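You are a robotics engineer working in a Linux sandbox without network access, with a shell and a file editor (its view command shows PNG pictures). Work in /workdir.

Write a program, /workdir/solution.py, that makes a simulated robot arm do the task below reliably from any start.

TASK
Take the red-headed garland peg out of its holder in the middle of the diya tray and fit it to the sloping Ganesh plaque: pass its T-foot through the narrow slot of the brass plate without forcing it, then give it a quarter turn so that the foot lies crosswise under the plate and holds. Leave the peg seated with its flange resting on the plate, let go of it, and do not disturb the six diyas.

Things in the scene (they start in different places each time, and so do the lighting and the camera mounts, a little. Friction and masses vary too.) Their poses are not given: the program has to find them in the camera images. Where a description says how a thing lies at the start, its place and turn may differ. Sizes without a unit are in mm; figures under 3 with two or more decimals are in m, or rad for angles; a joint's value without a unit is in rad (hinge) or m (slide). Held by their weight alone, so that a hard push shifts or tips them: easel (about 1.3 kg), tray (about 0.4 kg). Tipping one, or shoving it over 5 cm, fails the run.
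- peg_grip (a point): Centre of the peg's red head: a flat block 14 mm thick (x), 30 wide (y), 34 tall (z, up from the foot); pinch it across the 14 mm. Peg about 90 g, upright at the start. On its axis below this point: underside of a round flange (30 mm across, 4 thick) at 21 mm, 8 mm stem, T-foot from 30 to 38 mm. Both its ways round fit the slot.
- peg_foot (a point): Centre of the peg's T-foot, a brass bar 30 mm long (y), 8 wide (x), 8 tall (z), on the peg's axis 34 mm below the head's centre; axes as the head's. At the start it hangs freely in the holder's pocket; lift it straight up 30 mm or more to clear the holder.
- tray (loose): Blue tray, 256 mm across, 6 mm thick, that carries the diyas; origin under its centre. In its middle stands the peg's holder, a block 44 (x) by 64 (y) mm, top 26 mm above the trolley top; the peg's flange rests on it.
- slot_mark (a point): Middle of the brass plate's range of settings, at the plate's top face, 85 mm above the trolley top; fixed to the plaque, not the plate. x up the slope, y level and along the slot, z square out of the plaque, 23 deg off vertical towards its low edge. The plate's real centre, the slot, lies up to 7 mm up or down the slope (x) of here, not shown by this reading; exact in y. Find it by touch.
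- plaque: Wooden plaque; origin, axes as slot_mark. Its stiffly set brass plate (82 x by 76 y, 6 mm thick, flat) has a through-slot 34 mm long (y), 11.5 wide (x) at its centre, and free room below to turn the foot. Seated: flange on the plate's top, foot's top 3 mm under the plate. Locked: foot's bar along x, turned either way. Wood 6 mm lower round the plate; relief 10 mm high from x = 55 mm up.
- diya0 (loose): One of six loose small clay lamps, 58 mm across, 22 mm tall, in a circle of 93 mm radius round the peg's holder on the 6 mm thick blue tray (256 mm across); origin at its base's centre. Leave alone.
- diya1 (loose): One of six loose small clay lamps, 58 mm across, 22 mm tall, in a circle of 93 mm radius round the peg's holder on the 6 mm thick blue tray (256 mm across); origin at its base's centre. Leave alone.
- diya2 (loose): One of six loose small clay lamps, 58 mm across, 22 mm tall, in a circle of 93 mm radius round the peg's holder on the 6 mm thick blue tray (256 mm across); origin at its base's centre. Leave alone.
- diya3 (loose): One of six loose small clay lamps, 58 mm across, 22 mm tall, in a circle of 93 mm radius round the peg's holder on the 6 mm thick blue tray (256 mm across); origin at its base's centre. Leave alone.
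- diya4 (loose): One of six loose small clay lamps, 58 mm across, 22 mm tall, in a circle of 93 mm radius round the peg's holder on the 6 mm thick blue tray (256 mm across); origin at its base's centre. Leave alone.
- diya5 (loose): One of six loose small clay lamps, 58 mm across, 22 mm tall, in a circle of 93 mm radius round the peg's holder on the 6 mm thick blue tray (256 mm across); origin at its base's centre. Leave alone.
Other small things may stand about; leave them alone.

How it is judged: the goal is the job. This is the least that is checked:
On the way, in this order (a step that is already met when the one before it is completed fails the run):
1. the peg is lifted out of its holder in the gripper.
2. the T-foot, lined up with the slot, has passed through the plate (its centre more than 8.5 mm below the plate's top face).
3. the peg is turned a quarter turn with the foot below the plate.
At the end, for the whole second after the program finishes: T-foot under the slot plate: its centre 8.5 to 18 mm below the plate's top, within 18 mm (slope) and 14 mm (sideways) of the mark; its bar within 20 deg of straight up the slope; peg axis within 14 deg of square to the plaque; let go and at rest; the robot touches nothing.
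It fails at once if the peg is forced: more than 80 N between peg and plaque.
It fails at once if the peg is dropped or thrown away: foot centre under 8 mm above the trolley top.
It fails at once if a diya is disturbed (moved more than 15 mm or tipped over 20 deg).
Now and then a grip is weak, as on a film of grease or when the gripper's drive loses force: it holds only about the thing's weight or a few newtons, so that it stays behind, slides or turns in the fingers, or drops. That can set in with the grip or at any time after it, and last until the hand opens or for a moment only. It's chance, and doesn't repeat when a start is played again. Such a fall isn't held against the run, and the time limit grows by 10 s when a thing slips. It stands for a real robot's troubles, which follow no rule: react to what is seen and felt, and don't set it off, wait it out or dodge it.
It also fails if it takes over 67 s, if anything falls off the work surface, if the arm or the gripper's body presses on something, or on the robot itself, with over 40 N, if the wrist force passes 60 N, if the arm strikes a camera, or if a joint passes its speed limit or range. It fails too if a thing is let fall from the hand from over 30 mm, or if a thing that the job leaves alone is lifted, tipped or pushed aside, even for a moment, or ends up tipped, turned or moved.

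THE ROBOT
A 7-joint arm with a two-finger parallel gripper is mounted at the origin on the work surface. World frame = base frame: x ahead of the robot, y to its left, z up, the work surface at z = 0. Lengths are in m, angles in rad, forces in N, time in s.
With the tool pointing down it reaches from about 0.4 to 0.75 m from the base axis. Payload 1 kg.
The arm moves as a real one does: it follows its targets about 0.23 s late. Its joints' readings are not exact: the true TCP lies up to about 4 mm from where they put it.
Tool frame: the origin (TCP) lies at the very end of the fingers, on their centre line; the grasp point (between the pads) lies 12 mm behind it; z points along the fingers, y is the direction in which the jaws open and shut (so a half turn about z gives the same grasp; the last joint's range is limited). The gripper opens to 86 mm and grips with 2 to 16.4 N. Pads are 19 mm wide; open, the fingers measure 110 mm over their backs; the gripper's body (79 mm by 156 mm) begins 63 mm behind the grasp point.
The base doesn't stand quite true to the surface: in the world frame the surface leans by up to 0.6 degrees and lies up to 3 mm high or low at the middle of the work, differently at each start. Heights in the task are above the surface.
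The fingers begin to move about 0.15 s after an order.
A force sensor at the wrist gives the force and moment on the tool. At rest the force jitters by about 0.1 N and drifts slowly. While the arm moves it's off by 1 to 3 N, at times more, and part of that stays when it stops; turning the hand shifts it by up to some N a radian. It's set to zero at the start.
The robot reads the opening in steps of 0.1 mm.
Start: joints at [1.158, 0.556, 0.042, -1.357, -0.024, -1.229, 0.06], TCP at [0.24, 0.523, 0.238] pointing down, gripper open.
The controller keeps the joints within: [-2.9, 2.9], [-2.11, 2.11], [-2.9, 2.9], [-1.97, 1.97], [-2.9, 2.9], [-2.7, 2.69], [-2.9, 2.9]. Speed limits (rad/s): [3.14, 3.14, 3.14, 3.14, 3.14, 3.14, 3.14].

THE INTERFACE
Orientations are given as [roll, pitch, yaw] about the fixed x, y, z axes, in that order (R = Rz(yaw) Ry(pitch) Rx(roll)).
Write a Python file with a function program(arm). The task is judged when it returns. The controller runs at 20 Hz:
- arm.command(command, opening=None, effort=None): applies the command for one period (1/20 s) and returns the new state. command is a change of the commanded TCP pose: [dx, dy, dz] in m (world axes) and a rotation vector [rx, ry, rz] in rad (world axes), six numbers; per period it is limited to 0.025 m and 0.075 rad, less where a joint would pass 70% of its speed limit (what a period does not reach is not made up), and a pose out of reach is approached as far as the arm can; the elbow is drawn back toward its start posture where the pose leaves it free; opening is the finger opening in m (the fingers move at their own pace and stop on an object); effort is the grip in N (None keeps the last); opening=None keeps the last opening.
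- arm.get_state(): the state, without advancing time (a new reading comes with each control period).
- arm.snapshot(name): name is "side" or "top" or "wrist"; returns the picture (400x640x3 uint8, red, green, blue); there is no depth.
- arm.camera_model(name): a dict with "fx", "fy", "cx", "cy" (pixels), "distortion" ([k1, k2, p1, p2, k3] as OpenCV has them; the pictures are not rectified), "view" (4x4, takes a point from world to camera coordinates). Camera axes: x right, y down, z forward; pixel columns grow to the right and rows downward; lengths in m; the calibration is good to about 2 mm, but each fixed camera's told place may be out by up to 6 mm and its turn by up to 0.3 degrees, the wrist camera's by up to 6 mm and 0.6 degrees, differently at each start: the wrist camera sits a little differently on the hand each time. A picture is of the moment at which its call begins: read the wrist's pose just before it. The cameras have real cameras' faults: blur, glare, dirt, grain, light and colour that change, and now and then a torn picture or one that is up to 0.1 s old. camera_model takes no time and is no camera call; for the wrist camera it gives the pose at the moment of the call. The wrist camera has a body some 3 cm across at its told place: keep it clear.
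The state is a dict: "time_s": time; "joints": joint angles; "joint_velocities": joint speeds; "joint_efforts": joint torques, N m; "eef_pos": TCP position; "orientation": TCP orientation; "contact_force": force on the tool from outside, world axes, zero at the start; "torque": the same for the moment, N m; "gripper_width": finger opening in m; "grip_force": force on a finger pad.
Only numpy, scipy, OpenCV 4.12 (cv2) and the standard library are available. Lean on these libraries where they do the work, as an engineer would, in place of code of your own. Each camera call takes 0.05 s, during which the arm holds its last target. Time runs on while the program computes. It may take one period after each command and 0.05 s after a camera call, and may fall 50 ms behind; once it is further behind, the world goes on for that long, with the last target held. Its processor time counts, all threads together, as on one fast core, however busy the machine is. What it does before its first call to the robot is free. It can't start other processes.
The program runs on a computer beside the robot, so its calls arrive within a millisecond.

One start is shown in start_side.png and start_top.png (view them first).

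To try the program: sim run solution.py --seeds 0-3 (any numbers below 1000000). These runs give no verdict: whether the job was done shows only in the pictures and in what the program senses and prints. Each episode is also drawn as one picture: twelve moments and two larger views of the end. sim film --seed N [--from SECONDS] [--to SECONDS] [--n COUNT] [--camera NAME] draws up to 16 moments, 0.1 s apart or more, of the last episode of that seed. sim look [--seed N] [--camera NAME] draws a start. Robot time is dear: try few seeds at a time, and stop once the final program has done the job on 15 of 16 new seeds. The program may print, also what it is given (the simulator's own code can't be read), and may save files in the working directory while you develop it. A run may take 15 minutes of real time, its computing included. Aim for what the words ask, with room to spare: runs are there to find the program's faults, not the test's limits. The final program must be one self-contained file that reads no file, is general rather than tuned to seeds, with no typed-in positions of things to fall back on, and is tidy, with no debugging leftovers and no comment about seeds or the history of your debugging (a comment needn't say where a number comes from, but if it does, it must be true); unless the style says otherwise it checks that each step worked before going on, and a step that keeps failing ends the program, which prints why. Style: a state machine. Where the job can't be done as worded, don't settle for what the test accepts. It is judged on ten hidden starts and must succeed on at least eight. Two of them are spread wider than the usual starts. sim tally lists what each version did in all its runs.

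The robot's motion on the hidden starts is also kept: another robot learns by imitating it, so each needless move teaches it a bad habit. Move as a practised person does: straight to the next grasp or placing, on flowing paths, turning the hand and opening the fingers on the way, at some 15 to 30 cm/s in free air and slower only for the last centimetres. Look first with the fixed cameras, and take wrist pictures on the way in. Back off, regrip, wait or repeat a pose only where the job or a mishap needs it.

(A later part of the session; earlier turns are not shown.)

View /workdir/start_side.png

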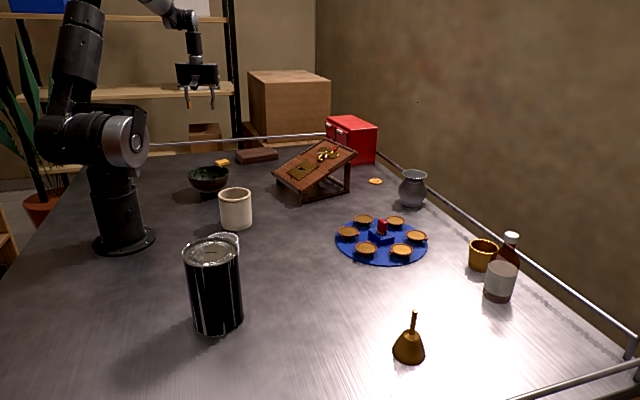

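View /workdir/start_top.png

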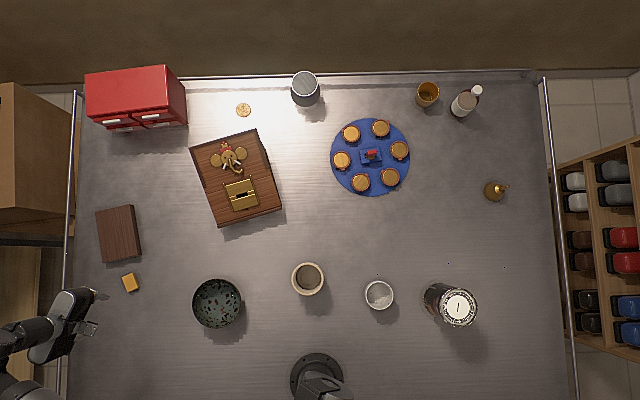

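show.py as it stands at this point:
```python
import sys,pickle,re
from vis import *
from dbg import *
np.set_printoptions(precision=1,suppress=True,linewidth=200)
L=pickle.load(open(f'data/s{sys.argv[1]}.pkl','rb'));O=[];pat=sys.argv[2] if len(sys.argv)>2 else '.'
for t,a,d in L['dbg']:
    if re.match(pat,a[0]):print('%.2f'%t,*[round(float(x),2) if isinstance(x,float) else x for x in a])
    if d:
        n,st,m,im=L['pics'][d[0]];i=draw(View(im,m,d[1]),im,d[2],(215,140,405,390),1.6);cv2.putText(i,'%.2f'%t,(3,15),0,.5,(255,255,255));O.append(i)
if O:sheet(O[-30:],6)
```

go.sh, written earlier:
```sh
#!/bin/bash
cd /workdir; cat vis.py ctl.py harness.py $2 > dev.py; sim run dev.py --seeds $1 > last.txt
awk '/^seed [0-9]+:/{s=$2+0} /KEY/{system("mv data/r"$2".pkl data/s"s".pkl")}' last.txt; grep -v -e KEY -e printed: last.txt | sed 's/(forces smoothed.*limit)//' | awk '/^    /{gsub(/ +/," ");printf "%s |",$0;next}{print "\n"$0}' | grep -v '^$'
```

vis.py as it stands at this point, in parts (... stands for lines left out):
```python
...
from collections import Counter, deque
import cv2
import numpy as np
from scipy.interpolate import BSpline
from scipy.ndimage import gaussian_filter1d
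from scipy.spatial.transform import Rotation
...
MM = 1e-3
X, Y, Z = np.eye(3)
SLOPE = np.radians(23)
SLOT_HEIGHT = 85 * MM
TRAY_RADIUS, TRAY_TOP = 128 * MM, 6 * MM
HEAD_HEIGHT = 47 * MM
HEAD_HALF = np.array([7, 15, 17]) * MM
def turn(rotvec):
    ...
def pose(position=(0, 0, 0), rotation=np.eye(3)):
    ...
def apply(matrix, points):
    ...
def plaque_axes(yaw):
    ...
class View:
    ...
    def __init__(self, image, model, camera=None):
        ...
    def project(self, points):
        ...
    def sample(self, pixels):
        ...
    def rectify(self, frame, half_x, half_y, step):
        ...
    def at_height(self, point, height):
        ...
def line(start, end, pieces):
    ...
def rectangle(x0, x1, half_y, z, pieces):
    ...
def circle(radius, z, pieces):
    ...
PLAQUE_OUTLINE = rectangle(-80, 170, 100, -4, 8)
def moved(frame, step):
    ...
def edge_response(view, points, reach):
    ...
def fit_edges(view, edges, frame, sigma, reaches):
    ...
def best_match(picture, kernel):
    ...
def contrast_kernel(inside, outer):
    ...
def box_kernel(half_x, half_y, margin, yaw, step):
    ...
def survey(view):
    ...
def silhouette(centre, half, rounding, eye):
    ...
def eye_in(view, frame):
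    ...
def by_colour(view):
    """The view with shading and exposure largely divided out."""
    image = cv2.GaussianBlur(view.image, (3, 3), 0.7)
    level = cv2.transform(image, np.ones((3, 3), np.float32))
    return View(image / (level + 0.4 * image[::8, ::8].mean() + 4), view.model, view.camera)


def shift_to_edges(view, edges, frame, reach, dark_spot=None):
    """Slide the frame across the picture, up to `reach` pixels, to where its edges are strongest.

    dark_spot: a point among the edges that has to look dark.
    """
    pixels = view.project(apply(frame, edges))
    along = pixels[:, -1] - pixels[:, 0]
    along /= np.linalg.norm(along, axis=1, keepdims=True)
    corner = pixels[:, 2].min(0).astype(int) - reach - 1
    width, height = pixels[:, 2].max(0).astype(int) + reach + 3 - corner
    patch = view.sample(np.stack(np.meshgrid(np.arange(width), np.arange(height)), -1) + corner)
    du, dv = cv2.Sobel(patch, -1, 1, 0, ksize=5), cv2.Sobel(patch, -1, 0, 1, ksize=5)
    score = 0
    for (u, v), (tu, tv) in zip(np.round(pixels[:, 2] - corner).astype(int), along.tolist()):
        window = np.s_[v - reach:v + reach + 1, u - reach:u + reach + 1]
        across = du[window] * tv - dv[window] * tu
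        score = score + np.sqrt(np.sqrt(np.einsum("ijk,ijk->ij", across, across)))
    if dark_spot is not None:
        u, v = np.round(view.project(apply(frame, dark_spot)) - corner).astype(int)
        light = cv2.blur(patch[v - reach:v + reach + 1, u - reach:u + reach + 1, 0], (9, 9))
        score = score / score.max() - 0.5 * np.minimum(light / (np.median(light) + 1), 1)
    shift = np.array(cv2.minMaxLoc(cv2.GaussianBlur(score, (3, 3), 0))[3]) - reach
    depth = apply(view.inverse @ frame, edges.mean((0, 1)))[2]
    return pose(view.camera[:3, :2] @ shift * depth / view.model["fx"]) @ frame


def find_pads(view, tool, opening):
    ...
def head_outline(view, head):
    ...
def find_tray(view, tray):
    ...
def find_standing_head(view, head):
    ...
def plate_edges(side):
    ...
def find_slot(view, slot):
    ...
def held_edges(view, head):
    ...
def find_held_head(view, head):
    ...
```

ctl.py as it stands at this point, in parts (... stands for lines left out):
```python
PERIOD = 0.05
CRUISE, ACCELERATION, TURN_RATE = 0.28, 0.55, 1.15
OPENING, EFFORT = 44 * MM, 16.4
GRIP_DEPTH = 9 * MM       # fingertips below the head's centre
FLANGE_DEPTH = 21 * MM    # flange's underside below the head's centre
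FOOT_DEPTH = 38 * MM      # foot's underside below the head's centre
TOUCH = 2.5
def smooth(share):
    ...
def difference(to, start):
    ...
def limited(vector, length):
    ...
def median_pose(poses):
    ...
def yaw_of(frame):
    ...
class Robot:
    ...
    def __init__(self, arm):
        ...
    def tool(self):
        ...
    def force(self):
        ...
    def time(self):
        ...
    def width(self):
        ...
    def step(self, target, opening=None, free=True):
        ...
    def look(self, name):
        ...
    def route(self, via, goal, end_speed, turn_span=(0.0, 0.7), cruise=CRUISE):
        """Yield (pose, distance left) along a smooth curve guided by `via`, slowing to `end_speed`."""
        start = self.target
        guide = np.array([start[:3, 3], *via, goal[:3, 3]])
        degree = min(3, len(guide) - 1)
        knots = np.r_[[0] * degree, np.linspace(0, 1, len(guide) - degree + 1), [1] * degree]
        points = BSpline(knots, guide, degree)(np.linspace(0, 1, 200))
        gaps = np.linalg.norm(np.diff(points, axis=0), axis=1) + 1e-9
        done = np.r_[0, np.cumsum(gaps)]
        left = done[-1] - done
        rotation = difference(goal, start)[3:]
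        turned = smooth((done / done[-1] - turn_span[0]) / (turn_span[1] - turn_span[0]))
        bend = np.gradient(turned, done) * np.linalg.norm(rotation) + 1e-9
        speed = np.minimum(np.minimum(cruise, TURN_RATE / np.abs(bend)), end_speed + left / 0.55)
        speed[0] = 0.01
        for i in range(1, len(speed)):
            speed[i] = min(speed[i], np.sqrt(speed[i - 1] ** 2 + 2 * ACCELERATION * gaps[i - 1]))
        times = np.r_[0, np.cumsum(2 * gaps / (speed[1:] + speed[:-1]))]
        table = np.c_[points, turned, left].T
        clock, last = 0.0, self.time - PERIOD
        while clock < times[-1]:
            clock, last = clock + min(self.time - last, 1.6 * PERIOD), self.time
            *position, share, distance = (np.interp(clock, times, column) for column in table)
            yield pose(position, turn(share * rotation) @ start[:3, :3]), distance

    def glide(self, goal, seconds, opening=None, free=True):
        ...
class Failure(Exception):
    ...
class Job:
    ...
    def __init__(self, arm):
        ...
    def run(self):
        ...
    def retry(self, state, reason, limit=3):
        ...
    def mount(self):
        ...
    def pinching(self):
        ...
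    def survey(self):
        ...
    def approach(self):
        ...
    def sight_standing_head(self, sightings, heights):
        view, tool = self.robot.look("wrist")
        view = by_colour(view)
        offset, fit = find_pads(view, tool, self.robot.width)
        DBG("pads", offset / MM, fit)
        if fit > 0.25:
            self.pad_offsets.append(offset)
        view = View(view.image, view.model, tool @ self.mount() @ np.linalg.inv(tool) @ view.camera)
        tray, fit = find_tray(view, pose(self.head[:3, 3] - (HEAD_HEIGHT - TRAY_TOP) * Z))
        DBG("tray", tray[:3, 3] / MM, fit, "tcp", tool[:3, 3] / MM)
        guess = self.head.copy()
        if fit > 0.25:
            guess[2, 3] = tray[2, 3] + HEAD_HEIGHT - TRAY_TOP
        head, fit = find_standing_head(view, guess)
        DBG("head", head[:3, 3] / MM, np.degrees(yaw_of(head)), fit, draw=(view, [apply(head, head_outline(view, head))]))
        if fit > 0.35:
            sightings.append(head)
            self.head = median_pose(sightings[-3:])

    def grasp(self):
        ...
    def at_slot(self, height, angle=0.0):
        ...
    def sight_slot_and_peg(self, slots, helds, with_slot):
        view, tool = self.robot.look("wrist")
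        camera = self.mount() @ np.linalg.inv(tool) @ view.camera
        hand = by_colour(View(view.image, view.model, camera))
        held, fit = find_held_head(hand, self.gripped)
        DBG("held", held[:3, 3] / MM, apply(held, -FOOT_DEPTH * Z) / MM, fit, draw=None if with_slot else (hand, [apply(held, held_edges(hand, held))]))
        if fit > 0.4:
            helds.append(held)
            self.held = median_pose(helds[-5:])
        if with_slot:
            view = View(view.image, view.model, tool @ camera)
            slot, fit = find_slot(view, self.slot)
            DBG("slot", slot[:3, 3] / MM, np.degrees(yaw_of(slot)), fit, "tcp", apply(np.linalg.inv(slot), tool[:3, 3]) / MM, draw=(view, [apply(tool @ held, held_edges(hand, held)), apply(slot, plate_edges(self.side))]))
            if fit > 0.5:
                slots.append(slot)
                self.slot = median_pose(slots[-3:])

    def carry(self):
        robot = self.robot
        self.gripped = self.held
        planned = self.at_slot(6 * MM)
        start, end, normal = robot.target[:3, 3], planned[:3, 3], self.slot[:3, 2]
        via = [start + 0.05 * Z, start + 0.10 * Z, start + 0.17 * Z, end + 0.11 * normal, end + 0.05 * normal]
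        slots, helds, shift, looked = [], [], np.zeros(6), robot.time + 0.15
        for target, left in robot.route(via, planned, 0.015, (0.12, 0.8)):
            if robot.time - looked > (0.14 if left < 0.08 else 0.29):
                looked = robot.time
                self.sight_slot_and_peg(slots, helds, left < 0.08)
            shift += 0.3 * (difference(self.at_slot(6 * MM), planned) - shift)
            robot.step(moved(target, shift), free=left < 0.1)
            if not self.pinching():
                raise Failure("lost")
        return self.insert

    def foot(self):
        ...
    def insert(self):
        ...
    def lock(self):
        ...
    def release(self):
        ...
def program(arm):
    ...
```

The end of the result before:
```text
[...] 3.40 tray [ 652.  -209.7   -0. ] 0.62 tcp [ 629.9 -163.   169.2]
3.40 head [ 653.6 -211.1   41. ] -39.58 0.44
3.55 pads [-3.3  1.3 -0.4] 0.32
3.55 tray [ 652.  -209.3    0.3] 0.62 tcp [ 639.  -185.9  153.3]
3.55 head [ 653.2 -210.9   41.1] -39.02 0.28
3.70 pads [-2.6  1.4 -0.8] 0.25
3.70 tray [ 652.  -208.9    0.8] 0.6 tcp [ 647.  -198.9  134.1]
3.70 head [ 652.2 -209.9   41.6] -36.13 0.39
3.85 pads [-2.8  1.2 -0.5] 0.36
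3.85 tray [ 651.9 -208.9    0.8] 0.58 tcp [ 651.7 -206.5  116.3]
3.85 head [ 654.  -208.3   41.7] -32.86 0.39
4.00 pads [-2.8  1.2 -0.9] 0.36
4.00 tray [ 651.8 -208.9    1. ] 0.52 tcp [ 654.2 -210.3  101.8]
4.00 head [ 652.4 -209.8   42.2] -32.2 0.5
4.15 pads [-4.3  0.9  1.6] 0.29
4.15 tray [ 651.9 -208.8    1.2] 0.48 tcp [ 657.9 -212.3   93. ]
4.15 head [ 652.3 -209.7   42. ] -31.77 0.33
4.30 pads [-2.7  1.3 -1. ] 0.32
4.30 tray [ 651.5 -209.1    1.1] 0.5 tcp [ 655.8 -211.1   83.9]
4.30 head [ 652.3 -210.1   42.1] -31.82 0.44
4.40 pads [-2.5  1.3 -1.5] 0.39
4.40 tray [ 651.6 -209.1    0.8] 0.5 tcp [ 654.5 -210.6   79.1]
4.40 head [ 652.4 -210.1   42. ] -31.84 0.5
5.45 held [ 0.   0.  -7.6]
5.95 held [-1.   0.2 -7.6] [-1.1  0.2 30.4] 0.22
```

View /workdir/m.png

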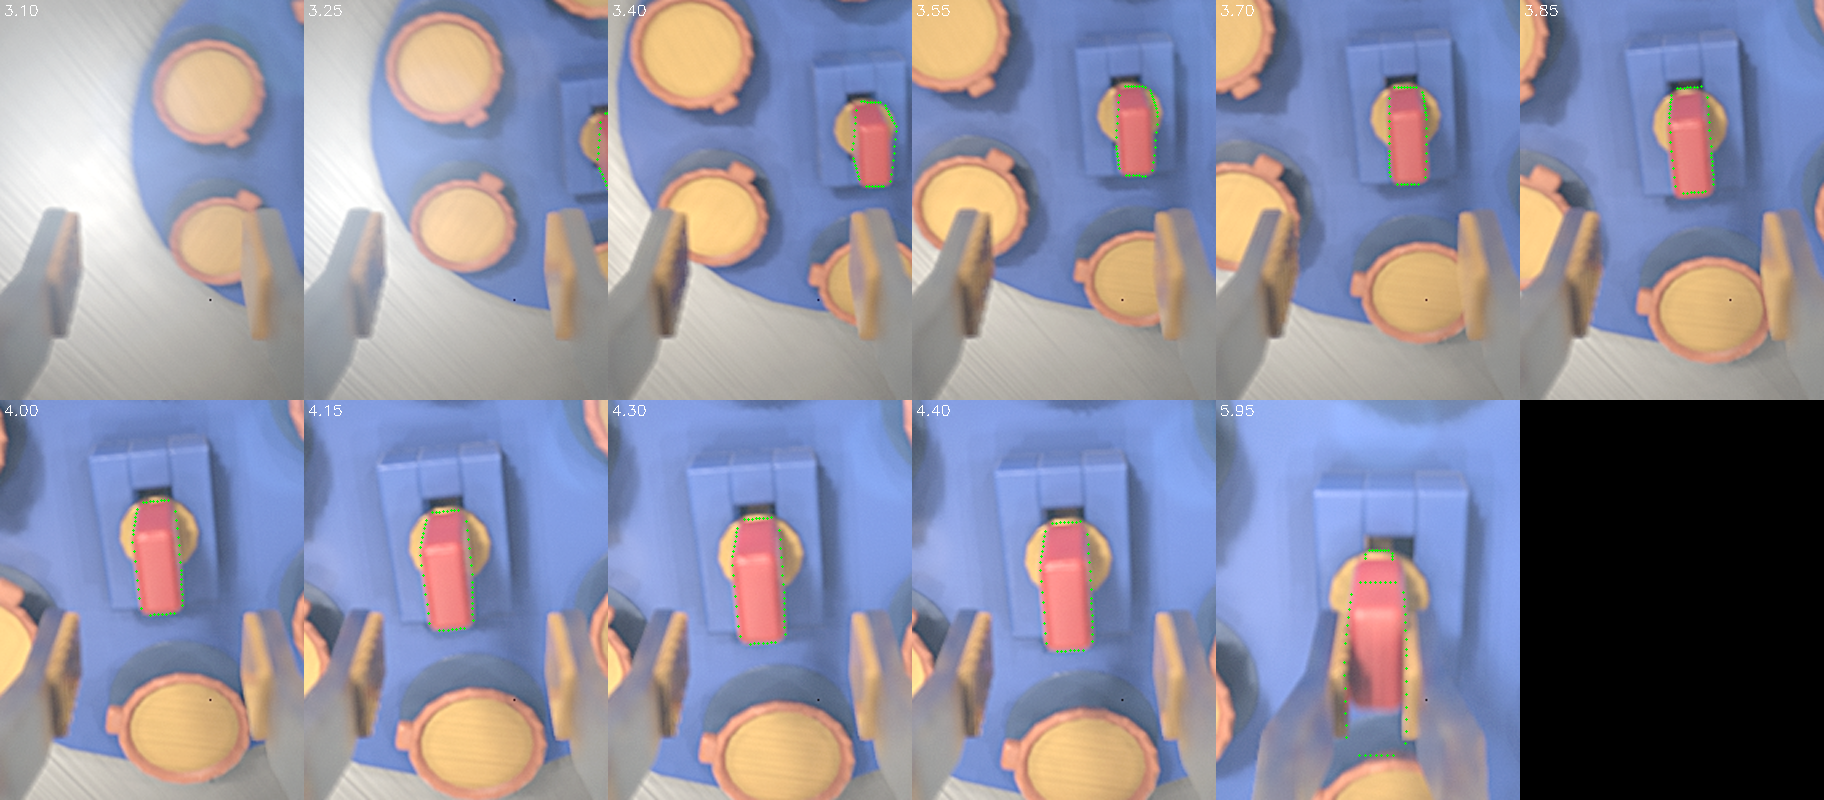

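```bash
cd /workdir; cat > lg.py <<'E'
import sys,pickle,numpy as np
np.set_printoptions(precision=2,suppress=True,linewidth=200)
L=pickle.load(open(f'data/s{sys.argv[1]}.pkl','rb'))
for c,o,s in L['log'][::int(sys.argv[4]) if len(sys.argv)>4 else 1]:
    if float(sys.argv[2])<=s['time_s']<=float(sys.argv[3]):print('%.2f'%s['time_s'],(c[:3]*1e3).round(1),(s['eef_pos']*1e3).round(1),s['contact_force'].round(1),'%.1f %.1f'%(s['gripper_width']*1e3,s['grip_force']),s['joints'])
E
python3 lg.py 2 3.8 7
```

```text
3.80 [ 0.4 -0.8 -7.4] [ 651.7 -206.5  116.3] [0.3 0.5 0.9] 44.0 0.0 [-0.28  0.91  0.02 -1.06 -0.02 -1.18 -1.18]
3.90 [ 0.1  0.  -4.1] [ 653.7 -209.5  106.4] [-0.1  0.1  0.7] 44.0 0.0 [-0.28  0.92  0.02 -1.06 -0.02 -1.16 -1.18]
3.95 [-0.4  0.8 -4.7] [ 654.2 -210.3  101.8] [0.4 0.2 0.2] 44.0 0.0 [-0.28  0.93  0.02 -1.06 -0.02 -1.16 -1.18]
4.05 [-0.7  0.6 -2.5] [ 656.9 -211.8   95.4] [ 1.2 -0.8 -0.6] 44.0 0.0 [-0.29  0.94  0.03 -1.06 -0.03 -1.14 -1.18]
4.10 [-0.8  0.5 -4. ] [ 657.9 -212.3   93. ] [ 0.5 -0.7  0.2] 44.0 0.0 [-0.29  0.94  0.03 -1.06 -0.03 -1.13 -1.18]
4.20 [-0.7  0.4 -2.4] [ 656.9 -211.6   87. ] [-0.3  0.   0.4] 44.0 0.0 [-0.29  0.94  0.03 -1.07 -0.03 -1.12 -1.19]
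4.25 [-0.5  0.2 -3.4] [ 655.8 -211.1   83.9] [ 0.1  0.1 -0.1] 44.0 0.0 [-0.29  0.95  0.04 -1.07 -0.03 -1.12 -1.2 ]
4.35 [-0.3  0.1 -1. ] [ 654.5 -210.6   79.1] [-0.3 -0.  -0.2] 44.0 0.0 [-0.29  0.95  0.04 -1.08 -0.04 -1.11 -1.21]
4.45 [-0.1  0.  -2.2] [ 653.3 -210.2   75. ] [-0.   0.4  0. ] 44.0 0.0 [-0.3   0.95  0.04 -1.09 -0.04 -1.1  -1.22]
4.50 [-0.  -0.  -2.8] [ 652.9 -210.1   73.6] [-0.6  0.7  0.6] 44.0 0.0 [-0.3   0.95  0.05 -1.09 -0.04 -1.1  -1.23]
4.55 [-0.  -0.  -3.5] [ 652.9 -210.2   72.6] [-0.   0.1  0.1] 44.0 0.0 [-0.3   0.95  0.05 -1.1  -0.04 -1.1  -1.23]
4.60 [-0. -0. -4.] [ 653.  -210.2   71.2] [ 0.1 -0.1  0.8] 44.0 0.0 [-0.3   0.95  0.05 -1.1  -0.05 -1.09 -1.23]
4.65 [-0.   0.  -4.3] [ 653.  -210.2   69.1] [ 0.2 -0.5  0.8] 44.0 0.0 [-0.3   0.95  0.05 -1.1  -0.05 -1.09 -1.24]
4.70 [-0.   0.  -4.4] [ 652.8 -210.2   66.2] [-0.2 -0.6  1.2] 44.0 0.0 [-0.3   0.96  0.05 -1.1  -0.05 -1.08 -1.24]
4.75 [-0.   0.  -4.2] [ 652.5 -210.1   62.7] [ 0.3 -0.1  0.4] 44.0 0.0 [-0.3   0.96  0.05 -1.11 -0.05 -1.08 -1.25]
4.80 [ 0.   0.  -3.8] [ 652.3 -210.1   58.9] [ 0.3  0.3 -0.1] 44.0 0.0 [-0.3   0.96  0.06 -1.11 -0.05 -1.07 -1.25]
4.85 [ 0.   0.  -3.3] [ 652.1 -210.1   54.8] [ 0.1  0.5 -0.4] 44.0 0.0 [-0.3   0.97  0.06 -1.11 -0.05 -1.06 -1.25]
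4.90 [ 0.  -0.  -2.6] [ 651.9 -210.    50.8] [-0.2 -0.3 -0.1] 44.0 0.0 [-0.3   0.97  0.06 -1.12 -0.06 -1.06 -1.25]
4.95 [ 0.1 -0.  -1.7] [ 651.8 -209.9   46.8] [-0.3 -0.  -0.5] 44.0 0.0 [-0.3   0.98  0.06 -1.12 -0.06 -1.05 -1.25]
5.00 [ 0.1 -0.  -0.7] [ 651.7 -209.9   43.3] [-0.5 -0.3 -1.5] 44.0 0.0 [-0.3   0.98  0.06 -1.12 -0.06 -1.04 -1.25]
5.05 [ 0.1 -0.  -0.1] [ 651.7 -209.8   40.2] [-0.7  0.  -0.3] 44.0 0.0 [-0.3   0.99  0.06 -1.12 -0.06 -1.04 -1.25]
5.10 [ 0.1 -0.  -0.1] [ 651.6 -209.8   37.8] [ 0.5 -0.6 -0.9] 44.0 0.0 [-0.31  0.99  0.06 -1.12 -0.06 -1.03 -1.25]
5.15 [ 0.1 -0.  -0. ] [ 651.7 -209.8   36.2] [-0.5 -0.5 -0.3] 44.0 0.0 [-0.31  0.99  0.06 -1.12 -0.06 -1.03 -1.25]
5.20 [ 0.1 -0.  -0. ] [ 651.9 -209.9   35.3] [ 0.   0.1 -0.6] 40.0 0.0 [-0.31  0.99  0.06 -1.12 -0.06 -1.03 -1.25]
5.25 [ 0. -0. -0.] [ 652.1 -210.    34.8] [0.  0.  0.2] 32.7 0.0 [-0.31  0.99  0.07 -1.13 -0.06 -1.03 -1.25]
5.30 [ 0.  0. -0.] [ 652.3 -210.1   34.5] [-0.2  0.1 -0.2] 25.1 0.0 [-0.31  0.99  0.07 -1.13 -0.06 -1.03 -1.25]
5.35 [-0.  0. -0.] [ 652.4 -210.1   34.3] [-0.2  0.   0.2] 19.9 0.0 [-0.31  0.99  0.07 -1.13 -0.07 -1.03 -1.25]
5.40 [0. 0. 0.] [ 652.5 -210.1   34.1] [-0.3  0.1  0.2] 16.2 0.0 [-0.31  0.99  0.07 -1.13 -0.07 -1.02 -1.25]
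5.45 [0. 0. 0.] [ 652.4 -210.    34.1] [-0.3 -0.1 -0.3] 13.9 16.4 [-0.31  0.99  0.07 -1.13 -0.07 -1.02 -1.25]
5.50 [0.  0.  1.7] [ 652.5 -210.1   34.1] [-0.7 -0.   1.7] 13.9 16.4 [-0.31  0.99  0.07 -1.13 -0.07 -1.02 -1.25]
5.55 [0.  0.  2.1] [ 652.5 -210.1   34.1] [-0.4 -0.1  1.4] 13.9 16.4 [-0.31  0.99  0.07 -1.13 -0.07 -1.02 -1.25]
5.60 [-0.   0.   3.9] [ 652.5 -210.1   34.1] [-0.5  0.3  1.9] 13.9 16.4 [-0.31  0.99  0.07 -1.13 -0.07 -1.02 -1.25]
5.65 [0.  0.  5.3] [ 652.6 -210.1   34. ] [-0.5  0.2  0.8] 13.9 9.2 [-0.31  0.99  0.07 -1.13 -0.07 -1.02 -1.25]
5.70 [0.  0.  6.7] [ 652.5 -210.    33.6] [ 0.9 -0.5  0.5] 14.0 3.5 [-0.31  0.99  0.07 -1.13 -0.07 -1.02 -1.25]
5.75 [0.  0.  8.1] [ 650.8 -209.4   33.7] [ 1.  -0.8 -0.8] 14.0 3.1 [-0.31  0.99  0.07 -1.13 -0.07 -1.03 -1.25]
5.80 [0.  0.  9.4] [ 648.5 -208.6   35.6] [-0.2  0.  -1.7] 14.0 3.0 [-0.31  0.99  0.07 -1.13 -0.07 -1.04 -1.25]
5.85 [ 0.   0.  10.8] [ 648.2 -208.5   40.7] [-0.2 -1.1 -1. ] 14.0 3.0 [-0.31  0.98  0.08 -1.13 -0.07 -1.05 -1.25]
5.90 [ 0.   0.  12.2] [ 648.1 -208.6   48.2] [ 0.5 -1.4 -0.7] 14.0 3.0 [-0.31  0.97  0.08 -1.13 -0.07 -1.06 -1.25]
6.00 [ 0.  -0.  13.5] [ 649.9 -209.2   67.5] [-0.4 -0.6 -0.5] 7.6 0.0 [-0.31  0.95  0.08 -1.11 -0.07 -1.09 -1.25]
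```

```bash
cd /workdir; python3 - <<'E'
s=open('vis.py').read()
s=s.replace('''def shift_to_edges''','''def by_redness(view):
    """The view with only the peg's red left in it; brass, wood and the tray come out dark."""
    image = cv2.GaussianBlur(view.image, (3, 3), 0.7)
    red, green, blue = cv2.split(image)
    excess = red - green - 1.2 * np.maximum(green - blue, 0)
    redness = np.maximum(excess, 0) / (red + 0.15 * image[::8, ::8].mean() + 3)
    return View(cv2.merge([redness] * 3), view.model, view.camera)


def shift_to_edges''')
open('vis.py','w').write(s)
s=open('ctl.py').read()
s=s.replace('''        view, tool = self.robot.look("wrist")
        view = by_colour(view)
''','''        raw, tool = self.robot.look("wrist")
        view = by_colour(raw)
''').replace("head, fit = find_standing_head(view, guess)","head, fit = find_standing_head(by_redness(View(raw.image, raw.model, view.camera)), guess)")
s=s.replace("2 * ACCELERATION * gaps","2 * min(ACCELERATION, 0.15 + 12 * done[i]) * gaps")
s=s.replace('''                raise Failure("lost")''','''                robot.glide(robot.tool, 0.3, OPENING)
                return self.retry(self.approach, "lost", 1)''')
open('ctl.py','w').write(s)
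E
./go.sh 2,5; python3 show.py 2 'held|slot|ins|turn|head'; cp m.png m0.png; python3 show.py 5 'pads|tray|head|held|slot'
```

View /workdir/m0.png

View /workdir/m.png

```text
seed 2: ran (12.4 s, 0.05 s of it while the program computed)
  peaks : {'wrist_N': 3.16, 'joint_speed': 0.26}
 0.0 s survey | 0.0 s approach | 4.5 s grasp | 5.5 s carry | 9.6 s insert | Stopped: blocked |
seed 5: ran (14.65 s)
  peaks : {'wrist_N': 8.15, 'joint_speed': 0.39}
 0.0 s survey | 0.0 s approach | 2.8 s grasp | 3.9 s carry | 8.3 s insert | 10.2 s lock | 12.1 s release |
seed 2 drawn, picture: /workdir/pics/film_5_2.png
seed 5 drawn, picture: /workdir/pics/film_5_5.png
2 run
3.20 head [ 650.9 -213.1   44.9] -31.68 0.67
3.35 head [ 650.9 -214.5   41.9] -31.36 0.72
3.50 head [ 650.8 -214.4   41.7] -31.44 0.72
3.65 head [ 651.3 -214.1   41.4] -30.68 0.72
3.80 head [ 651.2 -213.6   41.7] -33.53 0.83
3.95 head [ 651.4 -210.6   40.9] -33.69 0.78
4.10 head [ 651.5 -210.5   41.3] -33.32 0.56
4.25 head [ 652.7 -209.9   42.1] -31.03 0.67
4.40 head [ 653.2 -209.5   41.9] -31.07 0.83
4.50 head [ 653.3 -209.5   42.2] -30.94 0.67
5.55 held [ 0.4  0.  -7.6]
6.05 held [-0.4 -0.1 -7.5] [-0.4 -0.1 30.5] 0.3
6.35 held [-0.8 -0.1 -7.6] [-0.9 -0.1 30.4] 0.35
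6.65 held [ 0.2 -0.2 -7.6] [ 0.3 -0.2 30.4] 0.26
6.95 held [-0.1 -0.1 -7.6] [-0.1 -0.1 30.4] 0.35
7.25 held [ 0.3 -0.1 -7.6] [ 0.3 -0.1 30.4] 0.35
7.55 held [-0.6 -0.1 -7.6] [-0.6 -0.1 30.4] 0.48
7.85 held [-0.6 -0.  -7.6] [-0.8 -0.  30.4] 0.48
8.00 held [-0.5  0.1 -7.5] [-0.6  0.1 30.5] 0.43
8.00 slot [629.5 151.8  83.6] -14.09 0.62 tcp [ 36.  -50.1 123.8]
8.15 held [-0.6  0.2 -7.6] [-0.6  0.2 30.4] 0.39
8.15 slot [629.6 151.5  83.8] -13.87 0.73 tcp [ 23.8 -28.9 119.1]
8.30 held [-0.5  0.  -7.5] [-0.5  0.  30.5] 0.43
8.30 slot [629.7 151.4  84. ] -14.08 0.73 tcp [ 14.7 -12.6 108.4]
8.45 held [-0.4  0.1 -7.5] [-0.5  0.1 30.5] 0.35
8.45 slot [629.7 151.3  84.2] -14.29 0.85 tcp [ 8.2 -4.4 93.2]
8.60 held [-0.4  0.2 -7.5] [-0.4  0.2 30.5] 0.48
8.60 slot [629.7 151.3  84.3] -14.35 0.81 tcp [ 4.  -1.3 79.6]
8.75 held [-0.4  0.2 -7.5] [-0.4  0.2 30.5] 0.48
8.75 slot [629.5 151.5  84.6] -14.26 0.73 tcp [ 1.8 -1.3 68.8]
8.90 held [-0.5  0.2 -7.6] [-0.5  0.2 30.4] 0.39
8.90 slot [629.5 151.5  84.7] -14.28 0.77 tcp [ 0.5 -0.5 61.3]
9.05 held [-0.9  0.2 -7.6] [-1.   0.2 30.4] 0.48
9.05 slot [629.4 151.6  84.8] -14.27 0.77 tcp [-0.8 -0.6 55.2]
9.20 held [ 0.3  0.1 -7.6] [ 0.3  0.1 30.4] 0.26
9.20 slot [629.5 151.5  84.8] -14.34 0.77 tcp [-1.8 -1.5 50.1]
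9.35 held [ 2.   0.1 -7.5] [ 2.1  0.1 30.5] 0.3
9.35 slot [629.4 151.6  84.7] -14.45 0.77 tcp [-1.6 -2.6 46. ]
9.50 held [ 0.4  0.1 -7.5] [ 0.3  0.1 30.5] 0.43
9.50 slot [629.4 151.6  84.7] -14.42 0.85 tcp [ 0.2 -1.6 43.3]
10.30 ins 1.75 [0.1 0.5 3.7] [ 0.1  0.  -0.4]
10.35 ins 1.0 [0.  0.7 3.6] [-0.2  0.1 -0.1]
10.40 ins 0.25 [-0.   0.9  3.4] [-0.3  0.1  0. ]
10.45 ins -0.5 [-0.  1.  3.] [-0.1  0.2 -0. ]
10.50 ins -1.25 [-0.1  1.   2.4] [-0.1  0.2  0.2]
10.55 ins -2.0 [-0.2  0.9  1.7] [-0.1  0.5 -0.2]
10.60 ins -2.75 [-0.3  0.8  0.9] [-0.2  0.2  0.1]
10.65 ins -3.5 [-0.3  0.7  0.1] [ 0.1  0.3 -0.4]
10.70 ins -4.25 [-0.3  0.8 -0.7] [ 0.2  1.  -0.1]
10.75 ins -5.0 [-0.4  0.8 -1.5] [ 0.1  0.6 -0.3]
10.80 ins -5.75 [-0.4  0.8 -2.2] [-0.3 -0.   2.7]
11.05 held [-0.4  0.2 -7.6] [-0.4  0.2 30.4] 0.3
11.05 slot [629.  150.1  84.9] -14.3 0.88 tcp [-1.   1.8 26.1]
1.55 pads [5.6 1.7 0.6] 0.54
1.55 tray [505.2 304.9   3.8] 0.4 tcp [428.4 371.2 212.9]
1.55 head [504.4 304.1  46.6] -37.19 0.72
1.70 pads [5.2 1.8 0.7] 0.36
1.70 tray [505.6 305.    2.5] 0.52 tcp [458.  347.1 199.8]
1.70 head [504.3 303.9  43.5] -39.32 0.67
1.85 pads [5.1 1.8 1.2] 0.36
1.85 tray [504.9 306.3   3.7] 0.46 tcp [479.3 328.8 184.3]
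1.85 head [503.5 305.5  44.5] -36.63 0.5
2.00 pads [4.5 1.5 2.3] 0.43
2.00 tray [505.1 306.2   2.8] 0.42 tcp [497.1 317.2 164.8]
2.00 head [503.5 305.3  43.6] -38.76 0.67
2.15 pads [4.5 1.3 2.7] 0.39
2.15 tray [504.6 306.6   4.5] 0.35 tcp [503.4 309.4 141.3]
2.15 head [503.7 306.   45.3] -37.52 0.56
2.30 pads [4.5 1.4 3.3] 0.36
2.30 tray [505.1 307.2   5.6] 0.46 tcp [505.4 307.8 122. ]
2.30 head [504.9 306.2  46.2] -35.48 0.72
2.45 pads [4.3 1.4 2.9] 0.39
2.45 tray [505.3 306.8   5.6] 0.38 tcp [506.3 306.8 106.9]
2.45 head [505.1 306.4  46.5] -35.03 0.72
2.60 pads [5.2 1.8 2. ] 0.46
2.60 tray [505.3 307.    6. ] 0.52 tcp [506.1 307.   95.8]
2.60 head [505.1 306.3  46.8] -35.12 0.83
2.75 pads [4.6 1.5 3.2] 0.5
2.75 tray [505.4 307.2   6.3] 0.44 tcp [505.5 307.5  88.1]
2.75 head [505.1 306.3  47.3] -34.51 0.72
2.85 pads [4.7 1.5 2.8] 0.5
2.85 tray [505.1 307.3   6.5] 0.42 tcp [505.9 307.2  84.2]
2.85 head [505.1 306.5  47.5] -34.48 0.67
3.90 held [-0.2  0.  -7.3]
4.40 held [ 0.2  0.2 -7.3] [ 0.2  0.2 30.7] 0.3
4.70 held [ 0.2  0.2 -7.3] [ 0.2  0.2 30.7] 0.43
5.00 held [-0.2  0.1 -7.3] [-0.3  0.1 30.7] 0.48
5.30 held [-0.2  0.2 -7.3] [-0.2  0.2 30.7] 0.61
5.60 held [-0.1  0.4 -7.4] [-0.   0.4 30.6] 0.48
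5.90 held [-0.7  0.3 -7.3] [-0.6  0.3 30.7] 0.3
6.20 held [-1.4  0.1 -7.3] [-1.4  0.1 30.7] 0.13
6.50 held [-1.1  0.2 -7.3] [-1.1  0.2 30.7] 0.26
6.75 held [-0.9  0.4 -7.3] [-0.9  0.4 30.7] 0.48
6.75 slot [ 573.7 -197.5   92. ] -8.22 0.27 tcp [-23.6  70.7 135.1]
6.90 held [-1.2  0.4 -7.3] [-1.2  0.4 30.7] 0.48
6.90 slot [ 567.5 -197.1   81.8] -7.87 0.88 tcp [ -9.2  39.9 131.5]
7.05 held [-1.1  0.2 -7.4] [-1.   0.2 30.6] 0.52
7.05 slot [ 568.  -197.1   81.3] -7.77 0.92 tcp [ -6.4  21.6 120.6]
7.20 held [-1.2  0.1 -7.3] [-1.3  0.1 30.7] 0.57
7.20 slot [ 568.  -196.8   81.7] -7.78 1.0 tcp [ -2.9  10.2 103.9]
7.35 held [-1.3  0.2 -7.3] [-1.3  0.2 30.7] 0.52
7.35 slot [ 567.9 -196.6   82.2] -7.8 0.88 tcp [-2.4  4.8 85.9]
7.50 held [-0.9  0.3 -7.2] [-1.   0.3 30.8] 0.48
7.50 slot [ 568.  -196.6   82.3] -7.78 0.96 tcp [-1.5  2.5 72.8]
7.65 held [-0.7  0.2 -7.3] [-0.7  0.2 30.7] 0.39
7.65 slot [ 568.1 -196.6   82.3] -7.82 0.92 tcp [-1.1  2.1 63.6]
7.80 held [-0.7  0.2 -7.3] [-0.7  0.2 30.7] 0.35
7.80 slot [ 568.1 -196.6   82.3] -7.78 0.88 tcp [-0.8  2.  57.3]
7.95 held [-0.7  0.2 -7.3] [-0.7  0.2 30.7] 0.17
7.95 slot [ 568.2 -196.7   82.3] -7.88 0.85 tcp [-0.7  1.9 52.4]
8.10 held [-0.6  0.2 -7.3] [-0.6  0.2 30.7] 0.35
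8.10 slot [ 568.1 -196.7   82.4] -7.94 0.73 tcp [-0.6  1.7 48.2]
8.25 held [-0.5 -0.1 -7.3] [-0.5 -0.1 30.7] 0.17
8.25 slot [ 568.1 -196.6   82.5] -7.71 0.92 tcp [-0.6  1.6 44.6]
12.15 held [ 0.6  0.5 -7.3] [ 0.6  0.5 30.7] 0.39
```

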